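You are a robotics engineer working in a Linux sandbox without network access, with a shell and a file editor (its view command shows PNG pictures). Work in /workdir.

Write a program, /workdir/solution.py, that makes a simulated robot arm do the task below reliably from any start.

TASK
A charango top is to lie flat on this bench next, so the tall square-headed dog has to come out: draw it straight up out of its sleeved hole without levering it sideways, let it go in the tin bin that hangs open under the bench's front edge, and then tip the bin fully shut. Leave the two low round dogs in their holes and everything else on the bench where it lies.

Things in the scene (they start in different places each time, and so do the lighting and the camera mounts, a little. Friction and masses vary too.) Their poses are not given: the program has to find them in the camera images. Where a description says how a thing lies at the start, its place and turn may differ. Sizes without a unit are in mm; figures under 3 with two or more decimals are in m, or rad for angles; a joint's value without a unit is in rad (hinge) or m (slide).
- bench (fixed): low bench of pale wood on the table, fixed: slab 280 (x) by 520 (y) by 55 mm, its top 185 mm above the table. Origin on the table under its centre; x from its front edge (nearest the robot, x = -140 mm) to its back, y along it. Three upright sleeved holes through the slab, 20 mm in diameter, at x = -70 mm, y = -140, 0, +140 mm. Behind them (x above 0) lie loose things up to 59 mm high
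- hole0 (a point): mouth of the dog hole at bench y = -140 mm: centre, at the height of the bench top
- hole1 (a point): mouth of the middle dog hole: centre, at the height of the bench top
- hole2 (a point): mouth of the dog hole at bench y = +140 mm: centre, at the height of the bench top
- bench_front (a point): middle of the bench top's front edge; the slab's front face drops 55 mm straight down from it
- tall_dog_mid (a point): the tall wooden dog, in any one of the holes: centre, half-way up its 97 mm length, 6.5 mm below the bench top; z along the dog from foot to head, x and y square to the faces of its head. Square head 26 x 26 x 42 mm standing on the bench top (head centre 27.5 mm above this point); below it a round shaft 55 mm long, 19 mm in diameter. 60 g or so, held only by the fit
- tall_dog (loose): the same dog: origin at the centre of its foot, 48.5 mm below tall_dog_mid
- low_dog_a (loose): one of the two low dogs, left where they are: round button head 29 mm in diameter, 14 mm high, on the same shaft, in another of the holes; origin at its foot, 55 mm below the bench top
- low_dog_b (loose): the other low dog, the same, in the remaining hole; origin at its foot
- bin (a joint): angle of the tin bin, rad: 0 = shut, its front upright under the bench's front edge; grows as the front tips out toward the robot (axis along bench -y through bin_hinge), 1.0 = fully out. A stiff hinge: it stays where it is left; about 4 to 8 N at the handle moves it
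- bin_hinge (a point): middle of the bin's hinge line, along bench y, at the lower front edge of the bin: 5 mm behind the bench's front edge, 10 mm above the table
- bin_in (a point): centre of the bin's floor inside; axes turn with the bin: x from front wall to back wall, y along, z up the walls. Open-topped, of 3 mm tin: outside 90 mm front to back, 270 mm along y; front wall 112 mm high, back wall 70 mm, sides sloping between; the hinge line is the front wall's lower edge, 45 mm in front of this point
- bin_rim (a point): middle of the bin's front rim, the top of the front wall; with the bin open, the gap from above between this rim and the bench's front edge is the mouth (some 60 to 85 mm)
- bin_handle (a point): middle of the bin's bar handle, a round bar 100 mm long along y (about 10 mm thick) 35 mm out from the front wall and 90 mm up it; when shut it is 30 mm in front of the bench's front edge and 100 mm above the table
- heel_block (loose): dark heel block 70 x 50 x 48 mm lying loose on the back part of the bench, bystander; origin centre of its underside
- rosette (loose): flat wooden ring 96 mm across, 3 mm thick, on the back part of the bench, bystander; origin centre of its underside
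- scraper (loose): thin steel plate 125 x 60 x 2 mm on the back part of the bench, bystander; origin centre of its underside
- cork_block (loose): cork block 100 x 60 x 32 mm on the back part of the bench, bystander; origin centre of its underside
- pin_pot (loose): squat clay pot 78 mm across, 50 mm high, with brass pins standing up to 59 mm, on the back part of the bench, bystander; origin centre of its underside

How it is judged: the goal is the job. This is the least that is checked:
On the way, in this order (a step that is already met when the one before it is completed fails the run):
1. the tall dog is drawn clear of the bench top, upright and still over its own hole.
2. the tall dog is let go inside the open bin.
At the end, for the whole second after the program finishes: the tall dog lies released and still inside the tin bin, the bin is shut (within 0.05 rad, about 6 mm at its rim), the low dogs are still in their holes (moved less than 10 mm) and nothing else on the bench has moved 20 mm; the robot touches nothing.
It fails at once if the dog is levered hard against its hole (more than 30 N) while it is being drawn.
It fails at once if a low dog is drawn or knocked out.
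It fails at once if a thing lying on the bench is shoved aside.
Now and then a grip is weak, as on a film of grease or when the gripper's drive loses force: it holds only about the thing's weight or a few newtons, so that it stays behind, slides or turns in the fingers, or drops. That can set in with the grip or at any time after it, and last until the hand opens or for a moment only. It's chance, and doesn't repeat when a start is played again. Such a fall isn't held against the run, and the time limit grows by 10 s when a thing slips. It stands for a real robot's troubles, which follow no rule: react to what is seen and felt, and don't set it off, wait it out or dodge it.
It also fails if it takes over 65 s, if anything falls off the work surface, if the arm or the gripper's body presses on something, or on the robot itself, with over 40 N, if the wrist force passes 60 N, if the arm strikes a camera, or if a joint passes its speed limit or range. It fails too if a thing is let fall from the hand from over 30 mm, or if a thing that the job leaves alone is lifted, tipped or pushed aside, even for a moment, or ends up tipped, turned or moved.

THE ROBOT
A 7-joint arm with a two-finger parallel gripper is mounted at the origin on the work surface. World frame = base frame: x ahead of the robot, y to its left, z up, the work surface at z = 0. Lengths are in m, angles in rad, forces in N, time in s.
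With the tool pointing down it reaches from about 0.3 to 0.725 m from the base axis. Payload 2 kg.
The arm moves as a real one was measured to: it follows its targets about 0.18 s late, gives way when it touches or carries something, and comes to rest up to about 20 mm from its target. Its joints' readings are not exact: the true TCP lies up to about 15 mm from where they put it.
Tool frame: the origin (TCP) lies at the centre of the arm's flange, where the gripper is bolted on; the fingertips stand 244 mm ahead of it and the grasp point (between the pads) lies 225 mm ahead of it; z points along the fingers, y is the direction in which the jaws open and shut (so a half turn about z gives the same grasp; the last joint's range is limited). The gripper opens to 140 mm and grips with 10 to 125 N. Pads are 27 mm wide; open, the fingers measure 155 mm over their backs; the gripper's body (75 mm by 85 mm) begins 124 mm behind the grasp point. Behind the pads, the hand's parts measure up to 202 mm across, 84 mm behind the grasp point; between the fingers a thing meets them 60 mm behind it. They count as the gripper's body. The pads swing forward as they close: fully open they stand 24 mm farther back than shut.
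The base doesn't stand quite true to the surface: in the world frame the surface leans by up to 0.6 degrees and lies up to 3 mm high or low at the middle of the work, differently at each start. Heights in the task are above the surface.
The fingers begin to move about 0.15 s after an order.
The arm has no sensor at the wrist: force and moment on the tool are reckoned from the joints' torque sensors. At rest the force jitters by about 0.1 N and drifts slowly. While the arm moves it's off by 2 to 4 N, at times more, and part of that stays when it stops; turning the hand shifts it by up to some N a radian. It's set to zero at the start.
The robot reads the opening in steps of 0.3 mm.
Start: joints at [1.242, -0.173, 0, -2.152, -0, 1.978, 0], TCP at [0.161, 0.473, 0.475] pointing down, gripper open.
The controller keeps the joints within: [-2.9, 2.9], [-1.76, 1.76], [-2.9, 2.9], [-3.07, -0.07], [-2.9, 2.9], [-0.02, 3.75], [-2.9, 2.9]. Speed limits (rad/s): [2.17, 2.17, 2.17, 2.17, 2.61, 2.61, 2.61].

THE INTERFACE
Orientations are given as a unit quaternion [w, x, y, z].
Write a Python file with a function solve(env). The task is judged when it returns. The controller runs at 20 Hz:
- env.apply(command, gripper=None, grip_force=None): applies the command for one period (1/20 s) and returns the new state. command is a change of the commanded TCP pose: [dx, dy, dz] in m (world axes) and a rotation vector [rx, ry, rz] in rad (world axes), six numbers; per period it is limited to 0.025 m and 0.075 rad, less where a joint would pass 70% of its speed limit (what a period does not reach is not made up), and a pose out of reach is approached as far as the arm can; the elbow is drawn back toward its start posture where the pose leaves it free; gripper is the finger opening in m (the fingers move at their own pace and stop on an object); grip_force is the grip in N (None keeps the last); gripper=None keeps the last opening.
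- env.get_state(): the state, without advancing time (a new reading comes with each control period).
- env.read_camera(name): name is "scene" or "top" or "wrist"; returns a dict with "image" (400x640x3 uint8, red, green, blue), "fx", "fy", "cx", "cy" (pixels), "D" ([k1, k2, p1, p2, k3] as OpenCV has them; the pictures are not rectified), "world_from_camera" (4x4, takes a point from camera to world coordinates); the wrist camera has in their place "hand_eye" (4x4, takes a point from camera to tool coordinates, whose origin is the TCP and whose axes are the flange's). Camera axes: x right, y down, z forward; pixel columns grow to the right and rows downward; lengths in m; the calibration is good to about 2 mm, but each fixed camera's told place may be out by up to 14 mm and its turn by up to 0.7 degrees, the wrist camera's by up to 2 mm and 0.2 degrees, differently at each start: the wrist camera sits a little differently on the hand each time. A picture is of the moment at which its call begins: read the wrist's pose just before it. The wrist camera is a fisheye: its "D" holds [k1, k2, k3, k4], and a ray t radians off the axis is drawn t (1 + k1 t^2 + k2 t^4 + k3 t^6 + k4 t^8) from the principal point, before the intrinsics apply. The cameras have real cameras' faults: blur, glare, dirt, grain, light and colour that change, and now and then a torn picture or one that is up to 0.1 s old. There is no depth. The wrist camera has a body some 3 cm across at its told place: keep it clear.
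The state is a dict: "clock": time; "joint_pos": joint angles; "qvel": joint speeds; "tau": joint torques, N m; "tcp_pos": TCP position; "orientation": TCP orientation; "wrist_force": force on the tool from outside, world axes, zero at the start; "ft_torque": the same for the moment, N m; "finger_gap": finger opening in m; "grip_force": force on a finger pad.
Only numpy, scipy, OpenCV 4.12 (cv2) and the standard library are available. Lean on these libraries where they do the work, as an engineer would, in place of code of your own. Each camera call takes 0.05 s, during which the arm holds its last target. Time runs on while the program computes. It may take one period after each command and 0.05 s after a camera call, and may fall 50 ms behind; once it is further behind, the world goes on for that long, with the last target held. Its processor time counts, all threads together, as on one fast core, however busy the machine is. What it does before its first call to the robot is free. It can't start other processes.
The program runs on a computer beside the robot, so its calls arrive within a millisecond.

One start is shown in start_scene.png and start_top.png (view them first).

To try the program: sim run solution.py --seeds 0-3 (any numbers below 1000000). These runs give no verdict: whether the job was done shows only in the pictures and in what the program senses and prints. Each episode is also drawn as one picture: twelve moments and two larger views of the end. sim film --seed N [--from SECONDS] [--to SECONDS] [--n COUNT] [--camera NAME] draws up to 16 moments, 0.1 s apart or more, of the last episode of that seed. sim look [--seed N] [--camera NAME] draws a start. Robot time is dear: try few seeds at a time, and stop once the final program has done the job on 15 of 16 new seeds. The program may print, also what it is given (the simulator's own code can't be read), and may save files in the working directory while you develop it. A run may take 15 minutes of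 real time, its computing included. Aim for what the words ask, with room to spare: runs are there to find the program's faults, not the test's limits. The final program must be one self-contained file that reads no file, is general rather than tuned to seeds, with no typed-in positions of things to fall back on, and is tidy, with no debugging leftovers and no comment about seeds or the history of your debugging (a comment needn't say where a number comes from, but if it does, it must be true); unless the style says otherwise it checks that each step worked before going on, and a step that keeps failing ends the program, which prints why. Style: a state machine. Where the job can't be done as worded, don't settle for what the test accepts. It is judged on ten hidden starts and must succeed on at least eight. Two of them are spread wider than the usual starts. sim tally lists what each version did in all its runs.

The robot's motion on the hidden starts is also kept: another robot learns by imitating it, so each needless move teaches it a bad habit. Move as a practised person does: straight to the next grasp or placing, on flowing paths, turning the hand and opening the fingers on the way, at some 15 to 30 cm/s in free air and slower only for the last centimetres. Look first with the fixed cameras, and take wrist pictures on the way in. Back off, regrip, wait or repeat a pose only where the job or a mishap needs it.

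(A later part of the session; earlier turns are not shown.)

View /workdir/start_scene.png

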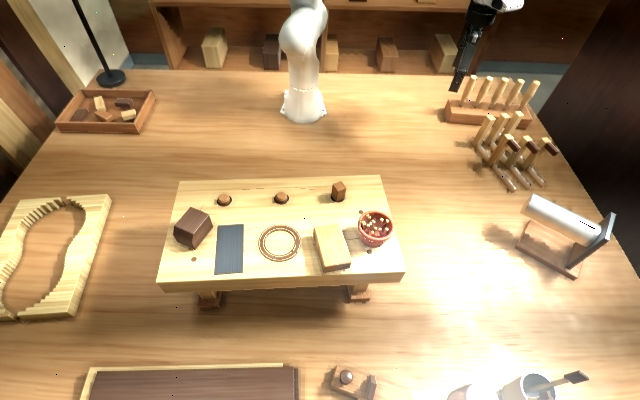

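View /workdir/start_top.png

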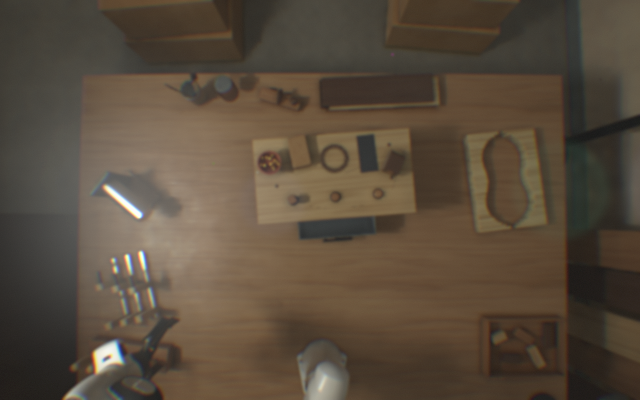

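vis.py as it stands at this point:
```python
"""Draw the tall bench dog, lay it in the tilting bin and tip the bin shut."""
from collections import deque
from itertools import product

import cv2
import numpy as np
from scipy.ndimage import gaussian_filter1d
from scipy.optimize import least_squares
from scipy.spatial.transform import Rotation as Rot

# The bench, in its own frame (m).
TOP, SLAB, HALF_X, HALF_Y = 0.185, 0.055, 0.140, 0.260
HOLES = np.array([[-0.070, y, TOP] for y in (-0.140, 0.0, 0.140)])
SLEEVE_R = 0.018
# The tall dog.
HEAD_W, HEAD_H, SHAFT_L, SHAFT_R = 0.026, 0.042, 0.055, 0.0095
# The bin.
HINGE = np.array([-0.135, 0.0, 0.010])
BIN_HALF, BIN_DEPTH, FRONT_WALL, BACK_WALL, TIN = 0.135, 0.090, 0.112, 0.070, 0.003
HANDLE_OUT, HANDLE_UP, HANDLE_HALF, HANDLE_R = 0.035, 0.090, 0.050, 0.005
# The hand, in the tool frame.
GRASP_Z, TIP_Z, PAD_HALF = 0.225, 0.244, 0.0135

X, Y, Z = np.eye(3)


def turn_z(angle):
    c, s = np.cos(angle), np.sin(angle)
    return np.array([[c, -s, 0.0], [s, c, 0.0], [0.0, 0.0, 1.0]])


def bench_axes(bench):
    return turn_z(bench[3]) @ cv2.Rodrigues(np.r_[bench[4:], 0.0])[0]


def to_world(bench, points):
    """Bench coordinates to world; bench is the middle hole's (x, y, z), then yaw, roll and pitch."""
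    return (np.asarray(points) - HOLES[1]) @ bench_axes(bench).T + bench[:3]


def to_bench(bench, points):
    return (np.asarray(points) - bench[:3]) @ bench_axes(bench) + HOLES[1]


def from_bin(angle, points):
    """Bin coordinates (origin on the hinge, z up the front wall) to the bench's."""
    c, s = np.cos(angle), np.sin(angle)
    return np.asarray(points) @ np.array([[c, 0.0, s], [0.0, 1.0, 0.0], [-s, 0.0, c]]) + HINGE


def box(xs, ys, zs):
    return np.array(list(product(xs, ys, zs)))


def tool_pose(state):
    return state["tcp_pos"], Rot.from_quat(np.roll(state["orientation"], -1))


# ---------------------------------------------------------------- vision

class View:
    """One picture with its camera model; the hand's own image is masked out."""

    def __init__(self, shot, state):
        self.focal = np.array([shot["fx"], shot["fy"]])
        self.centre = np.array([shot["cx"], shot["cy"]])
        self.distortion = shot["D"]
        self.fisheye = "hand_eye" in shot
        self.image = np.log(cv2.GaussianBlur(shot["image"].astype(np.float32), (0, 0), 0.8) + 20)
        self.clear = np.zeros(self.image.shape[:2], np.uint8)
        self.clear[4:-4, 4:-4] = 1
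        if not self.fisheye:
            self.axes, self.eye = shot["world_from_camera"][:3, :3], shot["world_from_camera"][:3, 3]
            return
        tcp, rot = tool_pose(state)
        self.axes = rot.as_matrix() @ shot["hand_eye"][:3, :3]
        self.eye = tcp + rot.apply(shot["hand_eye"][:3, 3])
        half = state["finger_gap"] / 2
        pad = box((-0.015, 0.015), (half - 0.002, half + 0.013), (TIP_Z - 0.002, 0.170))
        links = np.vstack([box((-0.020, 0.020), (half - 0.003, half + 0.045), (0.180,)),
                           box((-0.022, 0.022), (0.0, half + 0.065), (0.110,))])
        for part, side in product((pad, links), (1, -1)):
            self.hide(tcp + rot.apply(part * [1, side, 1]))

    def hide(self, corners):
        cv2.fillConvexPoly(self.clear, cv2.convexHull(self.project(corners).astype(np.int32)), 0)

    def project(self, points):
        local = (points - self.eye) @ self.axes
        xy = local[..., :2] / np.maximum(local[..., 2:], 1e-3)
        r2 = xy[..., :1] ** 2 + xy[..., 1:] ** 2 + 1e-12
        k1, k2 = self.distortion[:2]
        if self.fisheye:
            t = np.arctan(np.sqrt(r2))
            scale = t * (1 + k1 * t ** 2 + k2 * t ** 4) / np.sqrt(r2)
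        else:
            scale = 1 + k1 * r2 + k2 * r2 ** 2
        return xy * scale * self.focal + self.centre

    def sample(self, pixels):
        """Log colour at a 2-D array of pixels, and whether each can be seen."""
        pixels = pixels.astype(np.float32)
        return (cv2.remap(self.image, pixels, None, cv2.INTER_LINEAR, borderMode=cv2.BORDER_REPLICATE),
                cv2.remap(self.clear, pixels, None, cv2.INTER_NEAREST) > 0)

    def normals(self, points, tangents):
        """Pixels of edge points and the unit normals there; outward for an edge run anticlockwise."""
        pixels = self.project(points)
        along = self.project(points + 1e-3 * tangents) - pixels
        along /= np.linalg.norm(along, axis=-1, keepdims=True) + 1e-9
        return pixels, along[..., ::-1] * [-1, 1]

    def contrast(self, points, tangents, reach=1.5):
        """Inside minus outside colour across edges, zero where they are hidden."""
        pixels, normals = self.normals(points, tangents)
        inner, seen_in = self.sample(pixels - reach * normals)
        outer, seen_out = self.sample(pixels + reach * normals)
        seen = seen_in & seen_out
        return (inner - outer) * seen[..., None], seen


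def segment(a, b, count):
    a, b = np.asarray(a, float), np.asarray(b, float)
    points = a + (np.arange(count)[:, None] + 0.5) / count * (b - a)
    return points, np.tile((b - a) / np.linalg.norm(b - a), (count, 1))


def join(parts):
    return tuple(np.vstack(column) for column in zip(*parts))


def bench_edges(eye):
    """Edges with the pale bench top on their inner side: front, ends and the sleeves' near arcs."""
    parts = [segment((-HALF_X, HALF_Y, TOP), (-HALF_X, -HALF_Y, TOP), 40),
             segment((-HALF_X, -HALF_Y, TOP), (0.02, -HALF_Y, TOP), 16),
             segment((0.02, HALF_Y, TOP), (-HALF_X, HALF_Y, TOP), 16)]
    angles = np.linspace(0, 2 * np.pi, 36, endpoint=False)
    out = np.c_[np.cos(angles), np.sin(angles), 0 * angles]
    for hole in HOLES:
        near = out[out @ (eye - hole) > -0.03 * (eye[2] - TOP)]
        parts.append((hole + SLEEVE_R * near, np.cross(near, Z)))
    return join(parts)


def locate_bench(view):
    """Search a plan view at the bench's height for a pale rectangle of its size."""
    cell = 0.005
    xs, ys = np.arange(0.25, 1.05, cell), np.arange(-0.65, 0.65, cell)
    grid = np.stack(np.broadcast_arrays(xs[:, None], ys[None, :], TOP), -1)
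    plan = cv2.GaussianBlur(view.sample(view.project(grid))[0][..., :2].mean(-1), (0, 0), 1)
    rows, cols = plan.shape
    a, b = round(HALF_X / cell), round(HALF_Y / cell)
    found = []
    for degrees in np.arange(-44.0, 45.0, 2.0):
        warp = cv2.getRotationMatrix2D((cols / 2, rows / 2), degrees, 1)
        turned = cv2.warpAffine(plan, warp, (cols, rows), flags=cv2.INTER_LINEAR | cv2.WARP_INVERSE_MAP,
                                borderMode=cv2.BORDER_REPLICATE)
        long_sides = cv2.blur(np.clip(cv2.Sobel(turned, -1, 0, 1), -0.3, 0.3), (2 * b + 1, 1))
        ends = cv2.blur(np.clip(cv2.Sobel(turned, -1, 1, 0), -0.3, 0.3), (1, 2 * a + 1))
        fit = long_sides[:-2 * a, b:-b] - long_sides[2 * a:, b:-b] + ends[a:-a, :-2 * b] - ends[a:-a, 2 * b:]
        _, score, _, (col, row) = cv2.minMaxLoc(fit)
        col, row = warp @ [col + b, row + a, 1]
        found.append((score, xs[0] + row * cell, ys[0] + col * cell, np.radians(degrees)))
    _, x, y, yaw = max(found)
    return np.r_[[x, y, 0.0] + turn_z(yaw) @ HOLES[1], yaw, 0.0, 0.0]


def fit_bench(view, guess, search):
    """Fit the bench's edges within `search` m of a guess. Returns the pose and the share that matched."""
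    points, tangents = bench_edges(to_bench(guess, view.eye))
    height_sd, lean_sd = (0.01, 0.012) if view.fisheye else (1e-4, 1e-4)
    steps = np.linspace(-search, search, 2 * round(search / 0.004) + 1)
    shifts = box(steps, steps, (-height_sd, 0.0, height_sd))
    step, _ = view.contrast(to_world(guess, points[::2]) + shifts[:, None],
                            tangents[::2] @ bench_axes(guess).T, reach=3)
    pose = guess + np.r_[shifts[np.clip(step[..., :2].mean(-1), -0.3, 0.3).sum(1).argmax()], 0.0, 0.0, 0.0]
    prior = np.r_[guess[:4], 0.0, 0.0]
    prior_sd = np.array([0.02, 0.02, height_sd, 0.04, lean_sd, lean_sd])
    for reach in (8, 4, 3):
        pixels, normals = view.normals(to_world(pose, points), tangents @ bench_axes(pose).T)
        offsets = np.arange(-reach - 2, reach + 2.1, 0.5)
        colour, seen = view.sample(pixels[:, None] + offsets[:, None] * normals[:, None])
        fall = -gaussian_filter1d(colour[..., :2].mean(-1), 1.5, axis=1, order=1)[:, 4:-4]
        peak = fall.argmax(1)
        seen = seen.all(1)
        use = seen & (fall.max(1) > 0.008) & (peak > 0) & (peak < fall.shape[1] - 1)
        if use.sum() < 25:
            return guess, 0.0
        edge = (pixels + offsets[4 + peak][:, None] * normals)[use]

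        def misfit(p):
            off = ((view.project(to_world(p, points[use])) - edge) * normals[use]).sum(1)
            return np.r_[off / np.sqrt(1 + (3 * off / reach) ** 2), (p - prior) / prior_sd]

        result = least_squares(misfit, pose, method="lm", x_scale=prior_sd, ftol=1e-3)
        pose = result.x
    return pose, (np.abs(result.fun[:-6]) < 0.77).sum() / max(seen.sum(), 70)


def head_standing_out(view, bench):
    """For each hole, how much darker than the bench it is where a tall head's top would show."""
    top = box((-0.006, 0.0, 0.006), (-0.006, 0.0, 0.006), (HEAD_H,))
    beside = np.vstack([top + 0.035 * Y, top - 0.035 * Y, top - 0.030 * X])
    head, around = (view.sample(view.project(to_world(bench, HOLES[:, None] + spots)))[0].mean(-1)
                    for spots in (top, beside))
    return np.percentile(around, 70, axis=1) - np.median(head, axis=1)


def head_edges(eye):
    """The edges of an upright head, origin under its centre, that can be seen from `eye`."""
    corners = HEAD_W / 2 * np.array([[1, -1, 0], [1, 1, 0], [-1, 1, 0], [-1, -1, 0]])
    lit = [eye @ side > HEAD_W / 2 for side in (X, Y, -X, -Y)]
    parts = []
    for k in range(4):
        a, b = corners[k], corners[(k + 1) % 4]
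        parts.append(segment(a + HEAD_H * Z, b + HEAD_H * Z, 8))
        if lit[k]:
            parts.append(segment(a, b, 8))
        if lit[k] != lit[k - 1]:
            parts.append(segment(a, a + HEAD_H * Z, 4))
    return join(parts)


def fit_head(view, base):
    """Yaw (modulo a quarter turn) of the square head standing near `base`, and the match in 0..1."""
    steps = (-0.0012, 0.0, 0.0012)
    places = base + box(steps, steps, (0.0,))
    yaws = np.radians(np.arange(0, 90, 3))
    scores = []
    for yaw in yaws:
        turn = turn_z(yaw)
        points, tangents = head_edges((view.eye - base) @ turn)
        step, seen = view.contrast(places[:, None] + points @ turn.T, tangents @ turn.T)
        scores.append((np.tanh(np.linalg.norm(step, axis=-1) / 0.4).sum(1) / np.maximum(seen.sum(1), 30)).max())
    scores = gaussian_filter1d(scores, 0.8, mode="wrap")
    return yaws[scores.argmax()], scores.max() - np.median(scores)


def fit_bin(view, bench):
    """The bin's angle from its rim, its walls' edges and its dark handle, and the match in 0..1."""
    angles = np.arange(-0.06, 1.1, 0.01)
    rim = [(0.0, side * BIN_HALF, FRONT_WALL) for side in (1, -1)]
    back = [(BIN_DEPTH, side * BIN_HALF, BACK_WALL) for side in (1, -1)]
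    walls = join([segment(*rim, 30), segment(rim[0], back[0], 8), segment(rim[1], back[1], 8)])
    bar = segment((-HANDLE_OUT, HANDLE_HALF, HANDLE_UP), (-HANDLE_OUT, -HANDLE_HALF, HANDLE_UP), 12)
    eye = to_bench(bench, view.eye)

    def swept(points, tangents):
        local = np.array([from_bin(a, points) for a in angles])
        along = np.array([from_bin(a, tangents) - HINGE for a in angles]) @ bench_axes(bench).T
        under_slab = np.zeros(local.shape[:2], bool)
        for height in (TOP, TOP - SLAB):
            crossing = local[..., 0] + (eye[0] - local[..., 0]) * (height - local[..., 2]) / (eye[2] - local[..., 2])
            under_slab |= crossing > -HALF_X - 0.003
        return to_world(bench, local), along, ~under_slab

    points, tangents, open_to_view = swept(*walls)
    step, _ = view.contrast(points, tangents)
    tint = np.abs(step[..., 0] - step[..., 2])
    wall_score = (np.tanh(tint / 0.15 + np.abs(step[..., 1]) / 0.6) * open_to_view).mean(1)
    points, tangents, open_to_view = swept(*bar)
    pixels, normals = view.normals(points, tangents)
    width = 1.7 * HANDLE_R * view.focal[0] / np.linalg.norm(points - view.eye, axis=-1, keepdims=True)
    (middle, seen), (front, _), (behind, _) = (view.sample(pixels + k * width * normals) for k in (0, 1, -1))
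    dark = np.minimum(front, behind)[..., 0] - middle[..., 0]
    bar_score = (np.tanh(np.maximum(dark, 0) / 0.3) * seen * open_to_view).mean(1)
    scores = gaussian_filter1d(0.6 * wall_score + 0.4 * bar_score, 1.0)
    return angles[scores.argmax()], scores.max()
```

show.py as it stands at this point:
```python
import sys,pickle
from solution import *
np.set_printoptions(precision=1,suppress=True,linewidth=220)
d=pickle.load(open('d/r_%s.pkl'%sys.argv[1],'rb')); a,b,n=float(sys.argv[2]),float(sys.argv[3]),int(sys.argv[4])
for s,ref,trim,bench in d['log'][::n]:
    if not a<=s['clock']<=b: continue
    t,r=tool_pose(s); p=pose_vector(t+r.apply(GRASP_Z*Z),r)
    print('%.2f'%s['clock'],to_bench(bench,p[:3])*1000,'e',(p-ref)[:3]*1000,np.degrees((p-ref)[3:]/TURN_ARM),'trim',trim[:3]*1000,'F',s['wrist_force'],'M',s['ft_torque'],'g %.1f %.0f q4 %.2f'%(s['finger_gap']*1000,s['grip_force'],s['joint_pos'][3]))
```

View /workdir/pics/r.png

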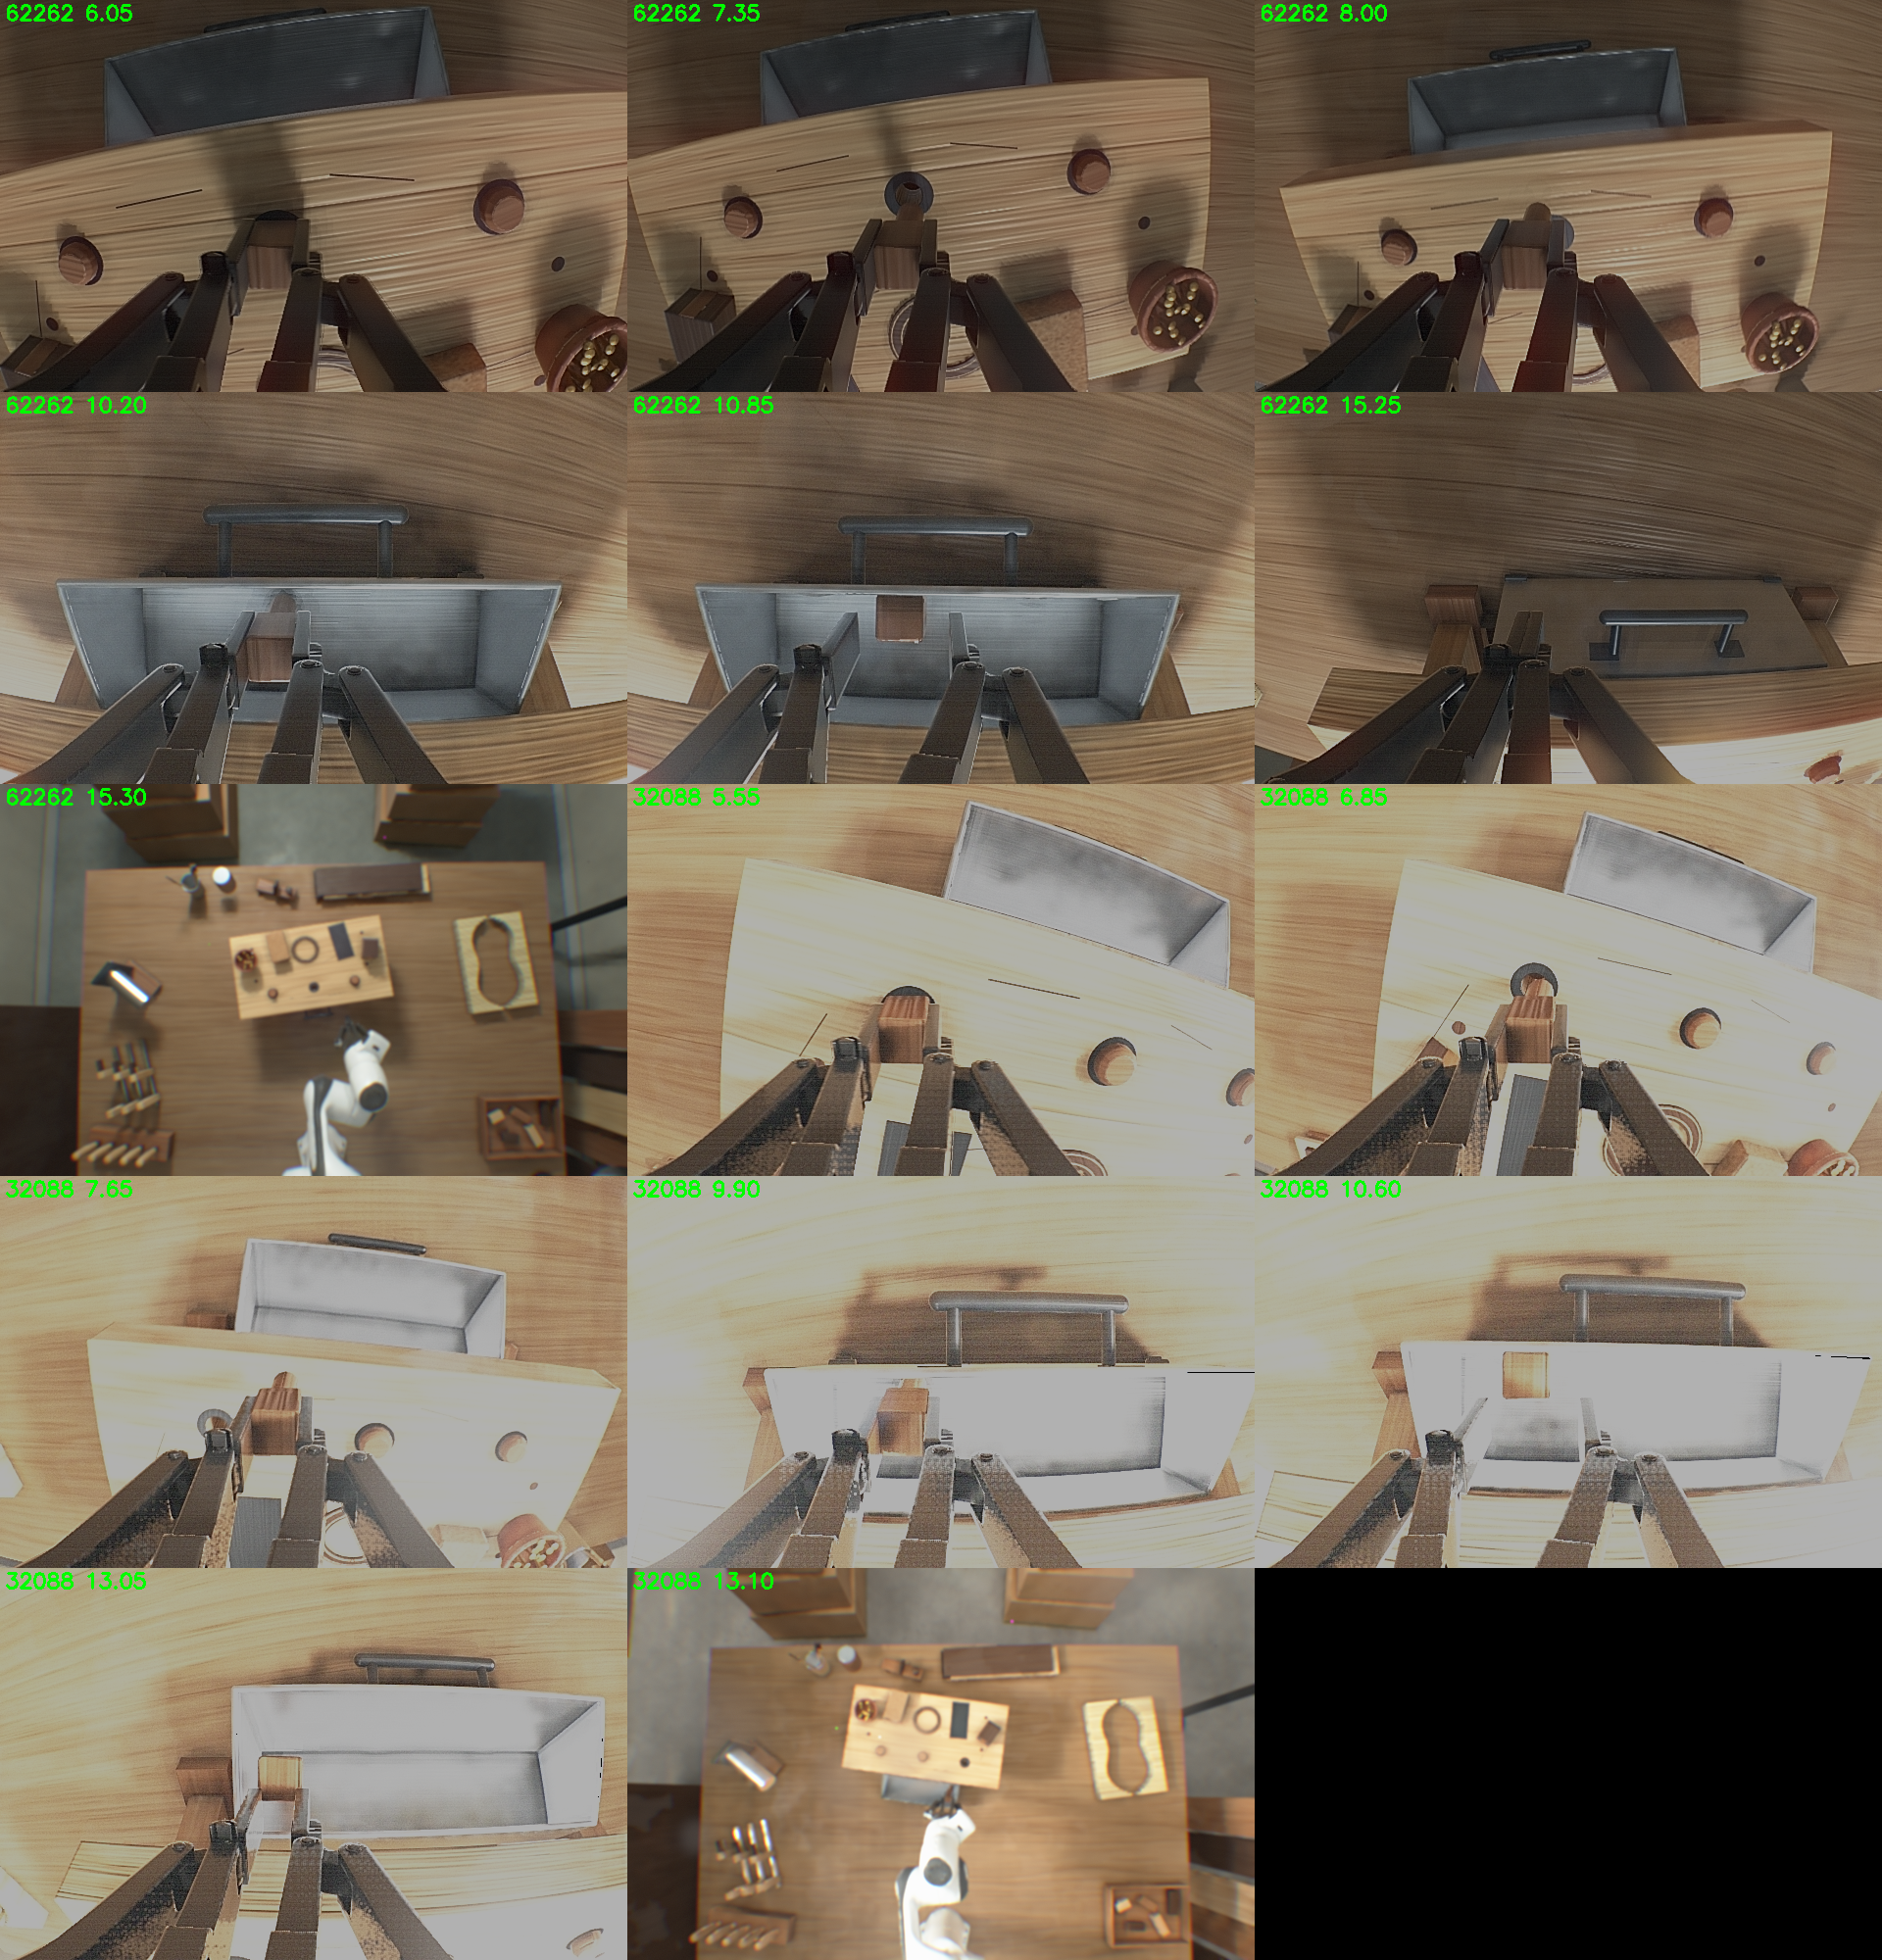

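```bash
cd /workdir; python3 show.py 62262 13.5 14.3 1; cat >> vis.py <<'E'


def head_colours(view, state, slides):
    """Colours over the top and the near face of a head held in the fingers, for each slide toward the tips."""
    across = np.linspace(-0.005, 0.009, 8)
    top = box(np.linspace(-0.012, 0.012, 16), across, (0.0,))
    near = box((-HEAD_W / 2,), across, np.linspace(0.002, HEAD_H - 0.004, 8))
    spots = np.vstack([top, near]) + (GRASP_Z + GRIP_HEIGHT - HEAD_H + np.asarray(slides))[:, None, None] * Z
    tcp, rot = tool_pose(state)
    return view.sample(view.project(tcp + spots @ rot.as_matrix().T))[0]


def wood_in_bin(view, bench, angle):
    """The area (m^2) of the largest wood-coloured patch seen through the mouth of the grey bin."""
    cell = 0.002
    rim = from_bin(angle, [0.0, 0.0, FRONT_WALL])
    edge = np.array([-HALF_X, 0.0, TOP - SLAB])
    width = np.linalg.norm(edge - rim)
    across = np.arange(0.005, width - 0.005, cell)[:, None, None] / width
    along = np.arange(0.01 - BIN_HALF, BIN_HALF - 0.01, cell)[:, None]
    mouth = rim + across * (edge - rim) + along * Y
    colour, seen = view.sample(view.project(to_world(bench, mouth)))
    eye = to_bench(bench, view.eye)
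    seen &= mouth[..., 0] + (eye[0] - mouth[..., 0]) * (TOP - mouth[..., 2]) / (eye[2] - mouth[..., 2]) < -HALF_X - 0.005
    if seen.sum() < 300:
        return 0.0
    warmth = colour[..., 0] - colour[..., 2]
    wood = (seen & (warmth > np.median(warmth[seen]) + 0.15)).astype(np.uint8)
    wood = cv2.morphologyEx(wood, cv2.MORPH_OPEN, np.ones((4, 4), np.uint8))
    return cv2.connectedComponentsWithStats(wood)[2][1:, cv2.CC_STAT_AREA].max(initial=0) * cell ** 2
E
python3 - <<'E'
s=open('vis.py').read()
s=s.replace("GRASP_Z, TIP_Z, PAD_HALF = 0.225, 0.244, 0.0135\n","GRASP_Z, TIP_Z, PAD_HALF = 0.225, 0.244, 0.0135\nGRIP_HEIGHT = 0.027  # of the grasp point above the underside of the dog's head\n")
open('vis.py','w').write(s)
E
cat > a4.py <<'E'
from vis import *
import pickle
np.set_printoptions(precision=2,suppress=True,linewidth=200)
for k in('62262','32088'):
    d=pickle.load(open('d/r_%s.pkl'%k,'rb')); F=d['fr'][-7:]
    _,s,r,b=F[0]; ref=head_colours(View(r,s),s,[0.])
    sl=np.arange(-.012,.032,.002)
    for _,s,r,b in F[1:6]:
        v=View(r,s); df=head_colours(v,s,sl)-ref; df-=np.median(df,1,keepdims=True); c=np.abs(df).mean((1,2))
        print(k,s['clock'],sl[c.argmin()],c,wood_in_bin(v,b,np.median(d['ang']))*1e6,fit_bin(v,b))
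E
python3 a4.py
```

```text
13.50 [-172.1  -94.   109.6] e [-20.6  -4.3   1.1] [0.  0.4 0. ] trim [-0.3 -6.7  3.5] F [-7.   2.   1.4] M [0.2 1.8 0.2] g -0.0 2 q4 -2.74
13.55 [-169.9  -94.1  110. ] e [-20.4  -4.3   1.3] [0.  0.4 0. ] trim [-0.3 -6.7  3.5] F [-5.9  2.1 -0.4] M [0.2 2.  0.2] g -0.0 1 q4 -2.74
13.60 [-167.7  -94.1  110.3] e [-20.2  -4.3   1.6] [0.  0.4 0. ] trim [-0.3 -6.7  3.5] F [-6.5  0.8  0. ] M [0.2 1.9 0.1] g -0.0 1 q4 -2.73
13.65 [-165.4  -94.1  110.6] e [-19.9  -4.3   1.7] [-0.   0.3  0. ] trim [-0.3 -6.7  3.5] F [-6.   1.2 -0.4] M [0.2 1.9 0.2] g -0.0 1 q4 -2.72
13.70 [-163.2  -94.2  110.9] e [-19.7  -4.3   1.9] [-0.   0.3  0. ] trim [-0.3 -6.7  3.5] F [-6.5  1.3 -1. ] M [0.1 1.9 0.1] g -0.0 1 q4 -2.72
13.75 [-161.   -94.2  111.1] e [-19.4  -4.2   2. ] [-0.1  0.3  0. ] trim [-0.3 -6.7  3.5] F [-5.9  1.7 -0.7] M [0.1 1.8 0.2] g -0.0 1 q4 -2.71
13.80 [-158.7  -94.2  111.2] e [-19.2  -4.2   2. ] [-0.1  0.3  0. ] trim [-0.3 -6.7  3.5] F [-4.9  0.1 -1.1] M [0.1 1.9 0. ] g -0.0 1 q4 -2.70
13.85 [-156.5  -94.2  111.3] e [-19.   -4.2   2. ] [-0.1  0.3  0. ] trim [-0.3 -6.7  3.5] F [-6.5  2.  -0.6] M [0.  1.8 0.2] g -0.0 1 q4 -2.70
13.90 [-154.3  -94.3  111.4] e [-18.8  -4.2   2. ] [-0.1  0.3  0. ] trim [-0.3 -6.7  3.5] F [-7.2  1.3 -1.3] M [0.  1.8 0.1] g -0.0 1 q4 -2.69
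13.95 [-153.6  -94.4  111.1] e [-20.1  -4.5   1.6] [-0.1  0.4  0. ] trim [-0.3 -6.7  3.5] F [-23.7   0.7  16. ] M [0.3 4.7 0.3] g -0.0 10 q4 -2.69
14.00 [-153.9  -94.4  111.4] e [-21.6  -4.8   1.8] [0.1 0.6 0. ] trim [-0.3 -6.7  3.5] F [-11.5   0.1   3. ] M [-0.1  3.1  0.1] g 0.0 4 q4 -2.68
14.05 [-153.8  -94.5  111.4] e [-22.3  -4.9   1.8] [0.3 0.7 0. ] trim [-0.3 -6.7  3.5] F [-14.6  -0.3   6.5] M [-0.2  3.5  0.1] g 0.0 6 q4 -2.68
14.10 [-153.7  -94.5  111.4] e [ 1.5  0.1 -1.3] [ 0.1  0.1 -0. ] trim [-0.3 -6.7  3.5] F [-15.7  -0.3   6.3] M [-0.3  3.8  0.1] g 0.0 6 q4 -2.68
14.15 [-154.   -94.6  111.4] e [ 4.1  0.1 -4.1] [ 0.2  0.3 -0. ] trim [-0.3 -6.7  3.5] F [-9.5  1.1  3.8] M [0.2 2.4 0.2] g -0.0 3 q4 -2.68
14.20 [-154.5  -95.2  111.4] e [ 8.1 -0.2 -8.2] [0.1 0.4 0. ] trim [-0.3 -6.7  3.5] F [-2.3  1.8 -1. ] M [0.  1.  0.1] g 0.0 0 q4 -2.68
14.25 [-154.9  -97.1  111.8] e [ 13.7  -1.7 -13.2] [-0.1  0.5  0.2] trim [-0.3 -6.6  3.5] F [-3.7  0.2 -0.3] M [ 0.   0.9 -0. ] g 0.0 0 q4 -2.68
14.30 [-155.7  -99.6  112.7] e [ 19.   -4.  -17.7] [-0.4  0.7  0.5] trim [-0.4 -6.5  3.6] F [-3.4  0.  -2.6] M [-0.   1.1 -0.1] g 0.0 0 q4 -2.68
62262 7.35 0.0 [0.16 0.16 0.15 0.14 0.13 0.11 0.11 0.12 0.13 0.14 0.15 0.16 0.17 0.18 0.19 0.2  0.2  0.21 0.21 0.21 0.22 0.22] 0.0 (np.float64(0.7800000000000002), np.float32(0.7628559))
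62262 8.0 -0.002 [0.17 0.17 0.16 0.15 0.15 0.14 0.14 0.15 0.16 0.18 0.19 0.2  0.21 0.22 0.23 0.23 0.24 0.25 0.26 0.27 0.28 0.29] 0.0 (np.float64(0.7800000000000002), np.float32(0.77046895))
62262 10.2 -0.008 [0.28 0.27 0.25 0.26 0.26 0.26 0.28 0.3  0.31 0.31 0.32 0.32 0.32 0.32 0.32 0.32 0.32 0.31 0.31 0.3  0.3  0.3 ] 428.0 (np.float64(0.7700000000000002), np.float32(0.3060932))
62262 10.85 0.024000000000000004 [0.27 0.26 0.25 0.23 0.22 0.21 0.2  0.19 0.18 0.17 0.17 0.16 0.16 0.15 0.15 0.14 0.14 0.14 0.14 0.15 0.15 0.17] 596.0 (np.float64(0.7700000000000002), np.float32(0.32559624))
62262 15.25 -0.012 [0.33 0.33 0.33 0.34 0.33 0.34 0.34 0.34 0.34 0.34 0.34 0.34 0.34 0.35 0.34 0.34 0.35 0.35 0.35 0.34 0.34 0.35] 48.0 (np.float64(0.05000000000000002), np.float32(0.36055318))
32088 6.85 0.0 [0.22 0.18 0.15 0.12 0.09 0.06 0.03 0.06 0.09 0.12 0.14 0.15 0.17 0.17 0.18 0.19 0.2  0.2  0.21 0.21 0.21 0.22] 0.0 (np.float64(0.9000000000000001), np.float32(0.5102135))
32088 7.65 0.0 [0.21 0.18 0.15 0.12 0.09 0.07 0.04 0.07 0.09 0.12 0.14 0.15 0.17 0.18 0.19 0.19 0.2  0.21 0.22 0.22 0.23 0.24] 0.0 (np.float64(0.8700000000000001), np.float32(0.75748426))
32088 9.9 0.004 [0.23 0.22 0.21 0.19 0.18 0.17 0.16 0.14 0.14 0.14 0.14 0.15 0.15 0.15 0.16 0.16 0.17 0.17 0.17 0.18 0.18 0.19] 428.0 (np.float64(0.9000000000000001), np.float32(0.24557158))
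32088 10.6 -0.008 [0.18 0.18 0.17 0.18 0.2  0.21 0.23 0.22 0.22 0.22 0.23 0.23 0.23 0.23 0.23 0.23 0.23 0.23 0.23 0.24 0.24 0.24] 516.0 (np.float64(0.8900000000000001), np.float32(0.26130655))
32088 13.05 0.030000000000000002 [0.3  0.3  0.32 0.31 0.33 0.34 0.33 0.34 0.33 0.34 0.34 0.35 0.35 0.34 0.33 0.33 0.33 0.33 0.32 0.31 0.3  0.29] 687.9999999999999 (np.float64(1.0200000000000002), np.float32(0.35915336))
```

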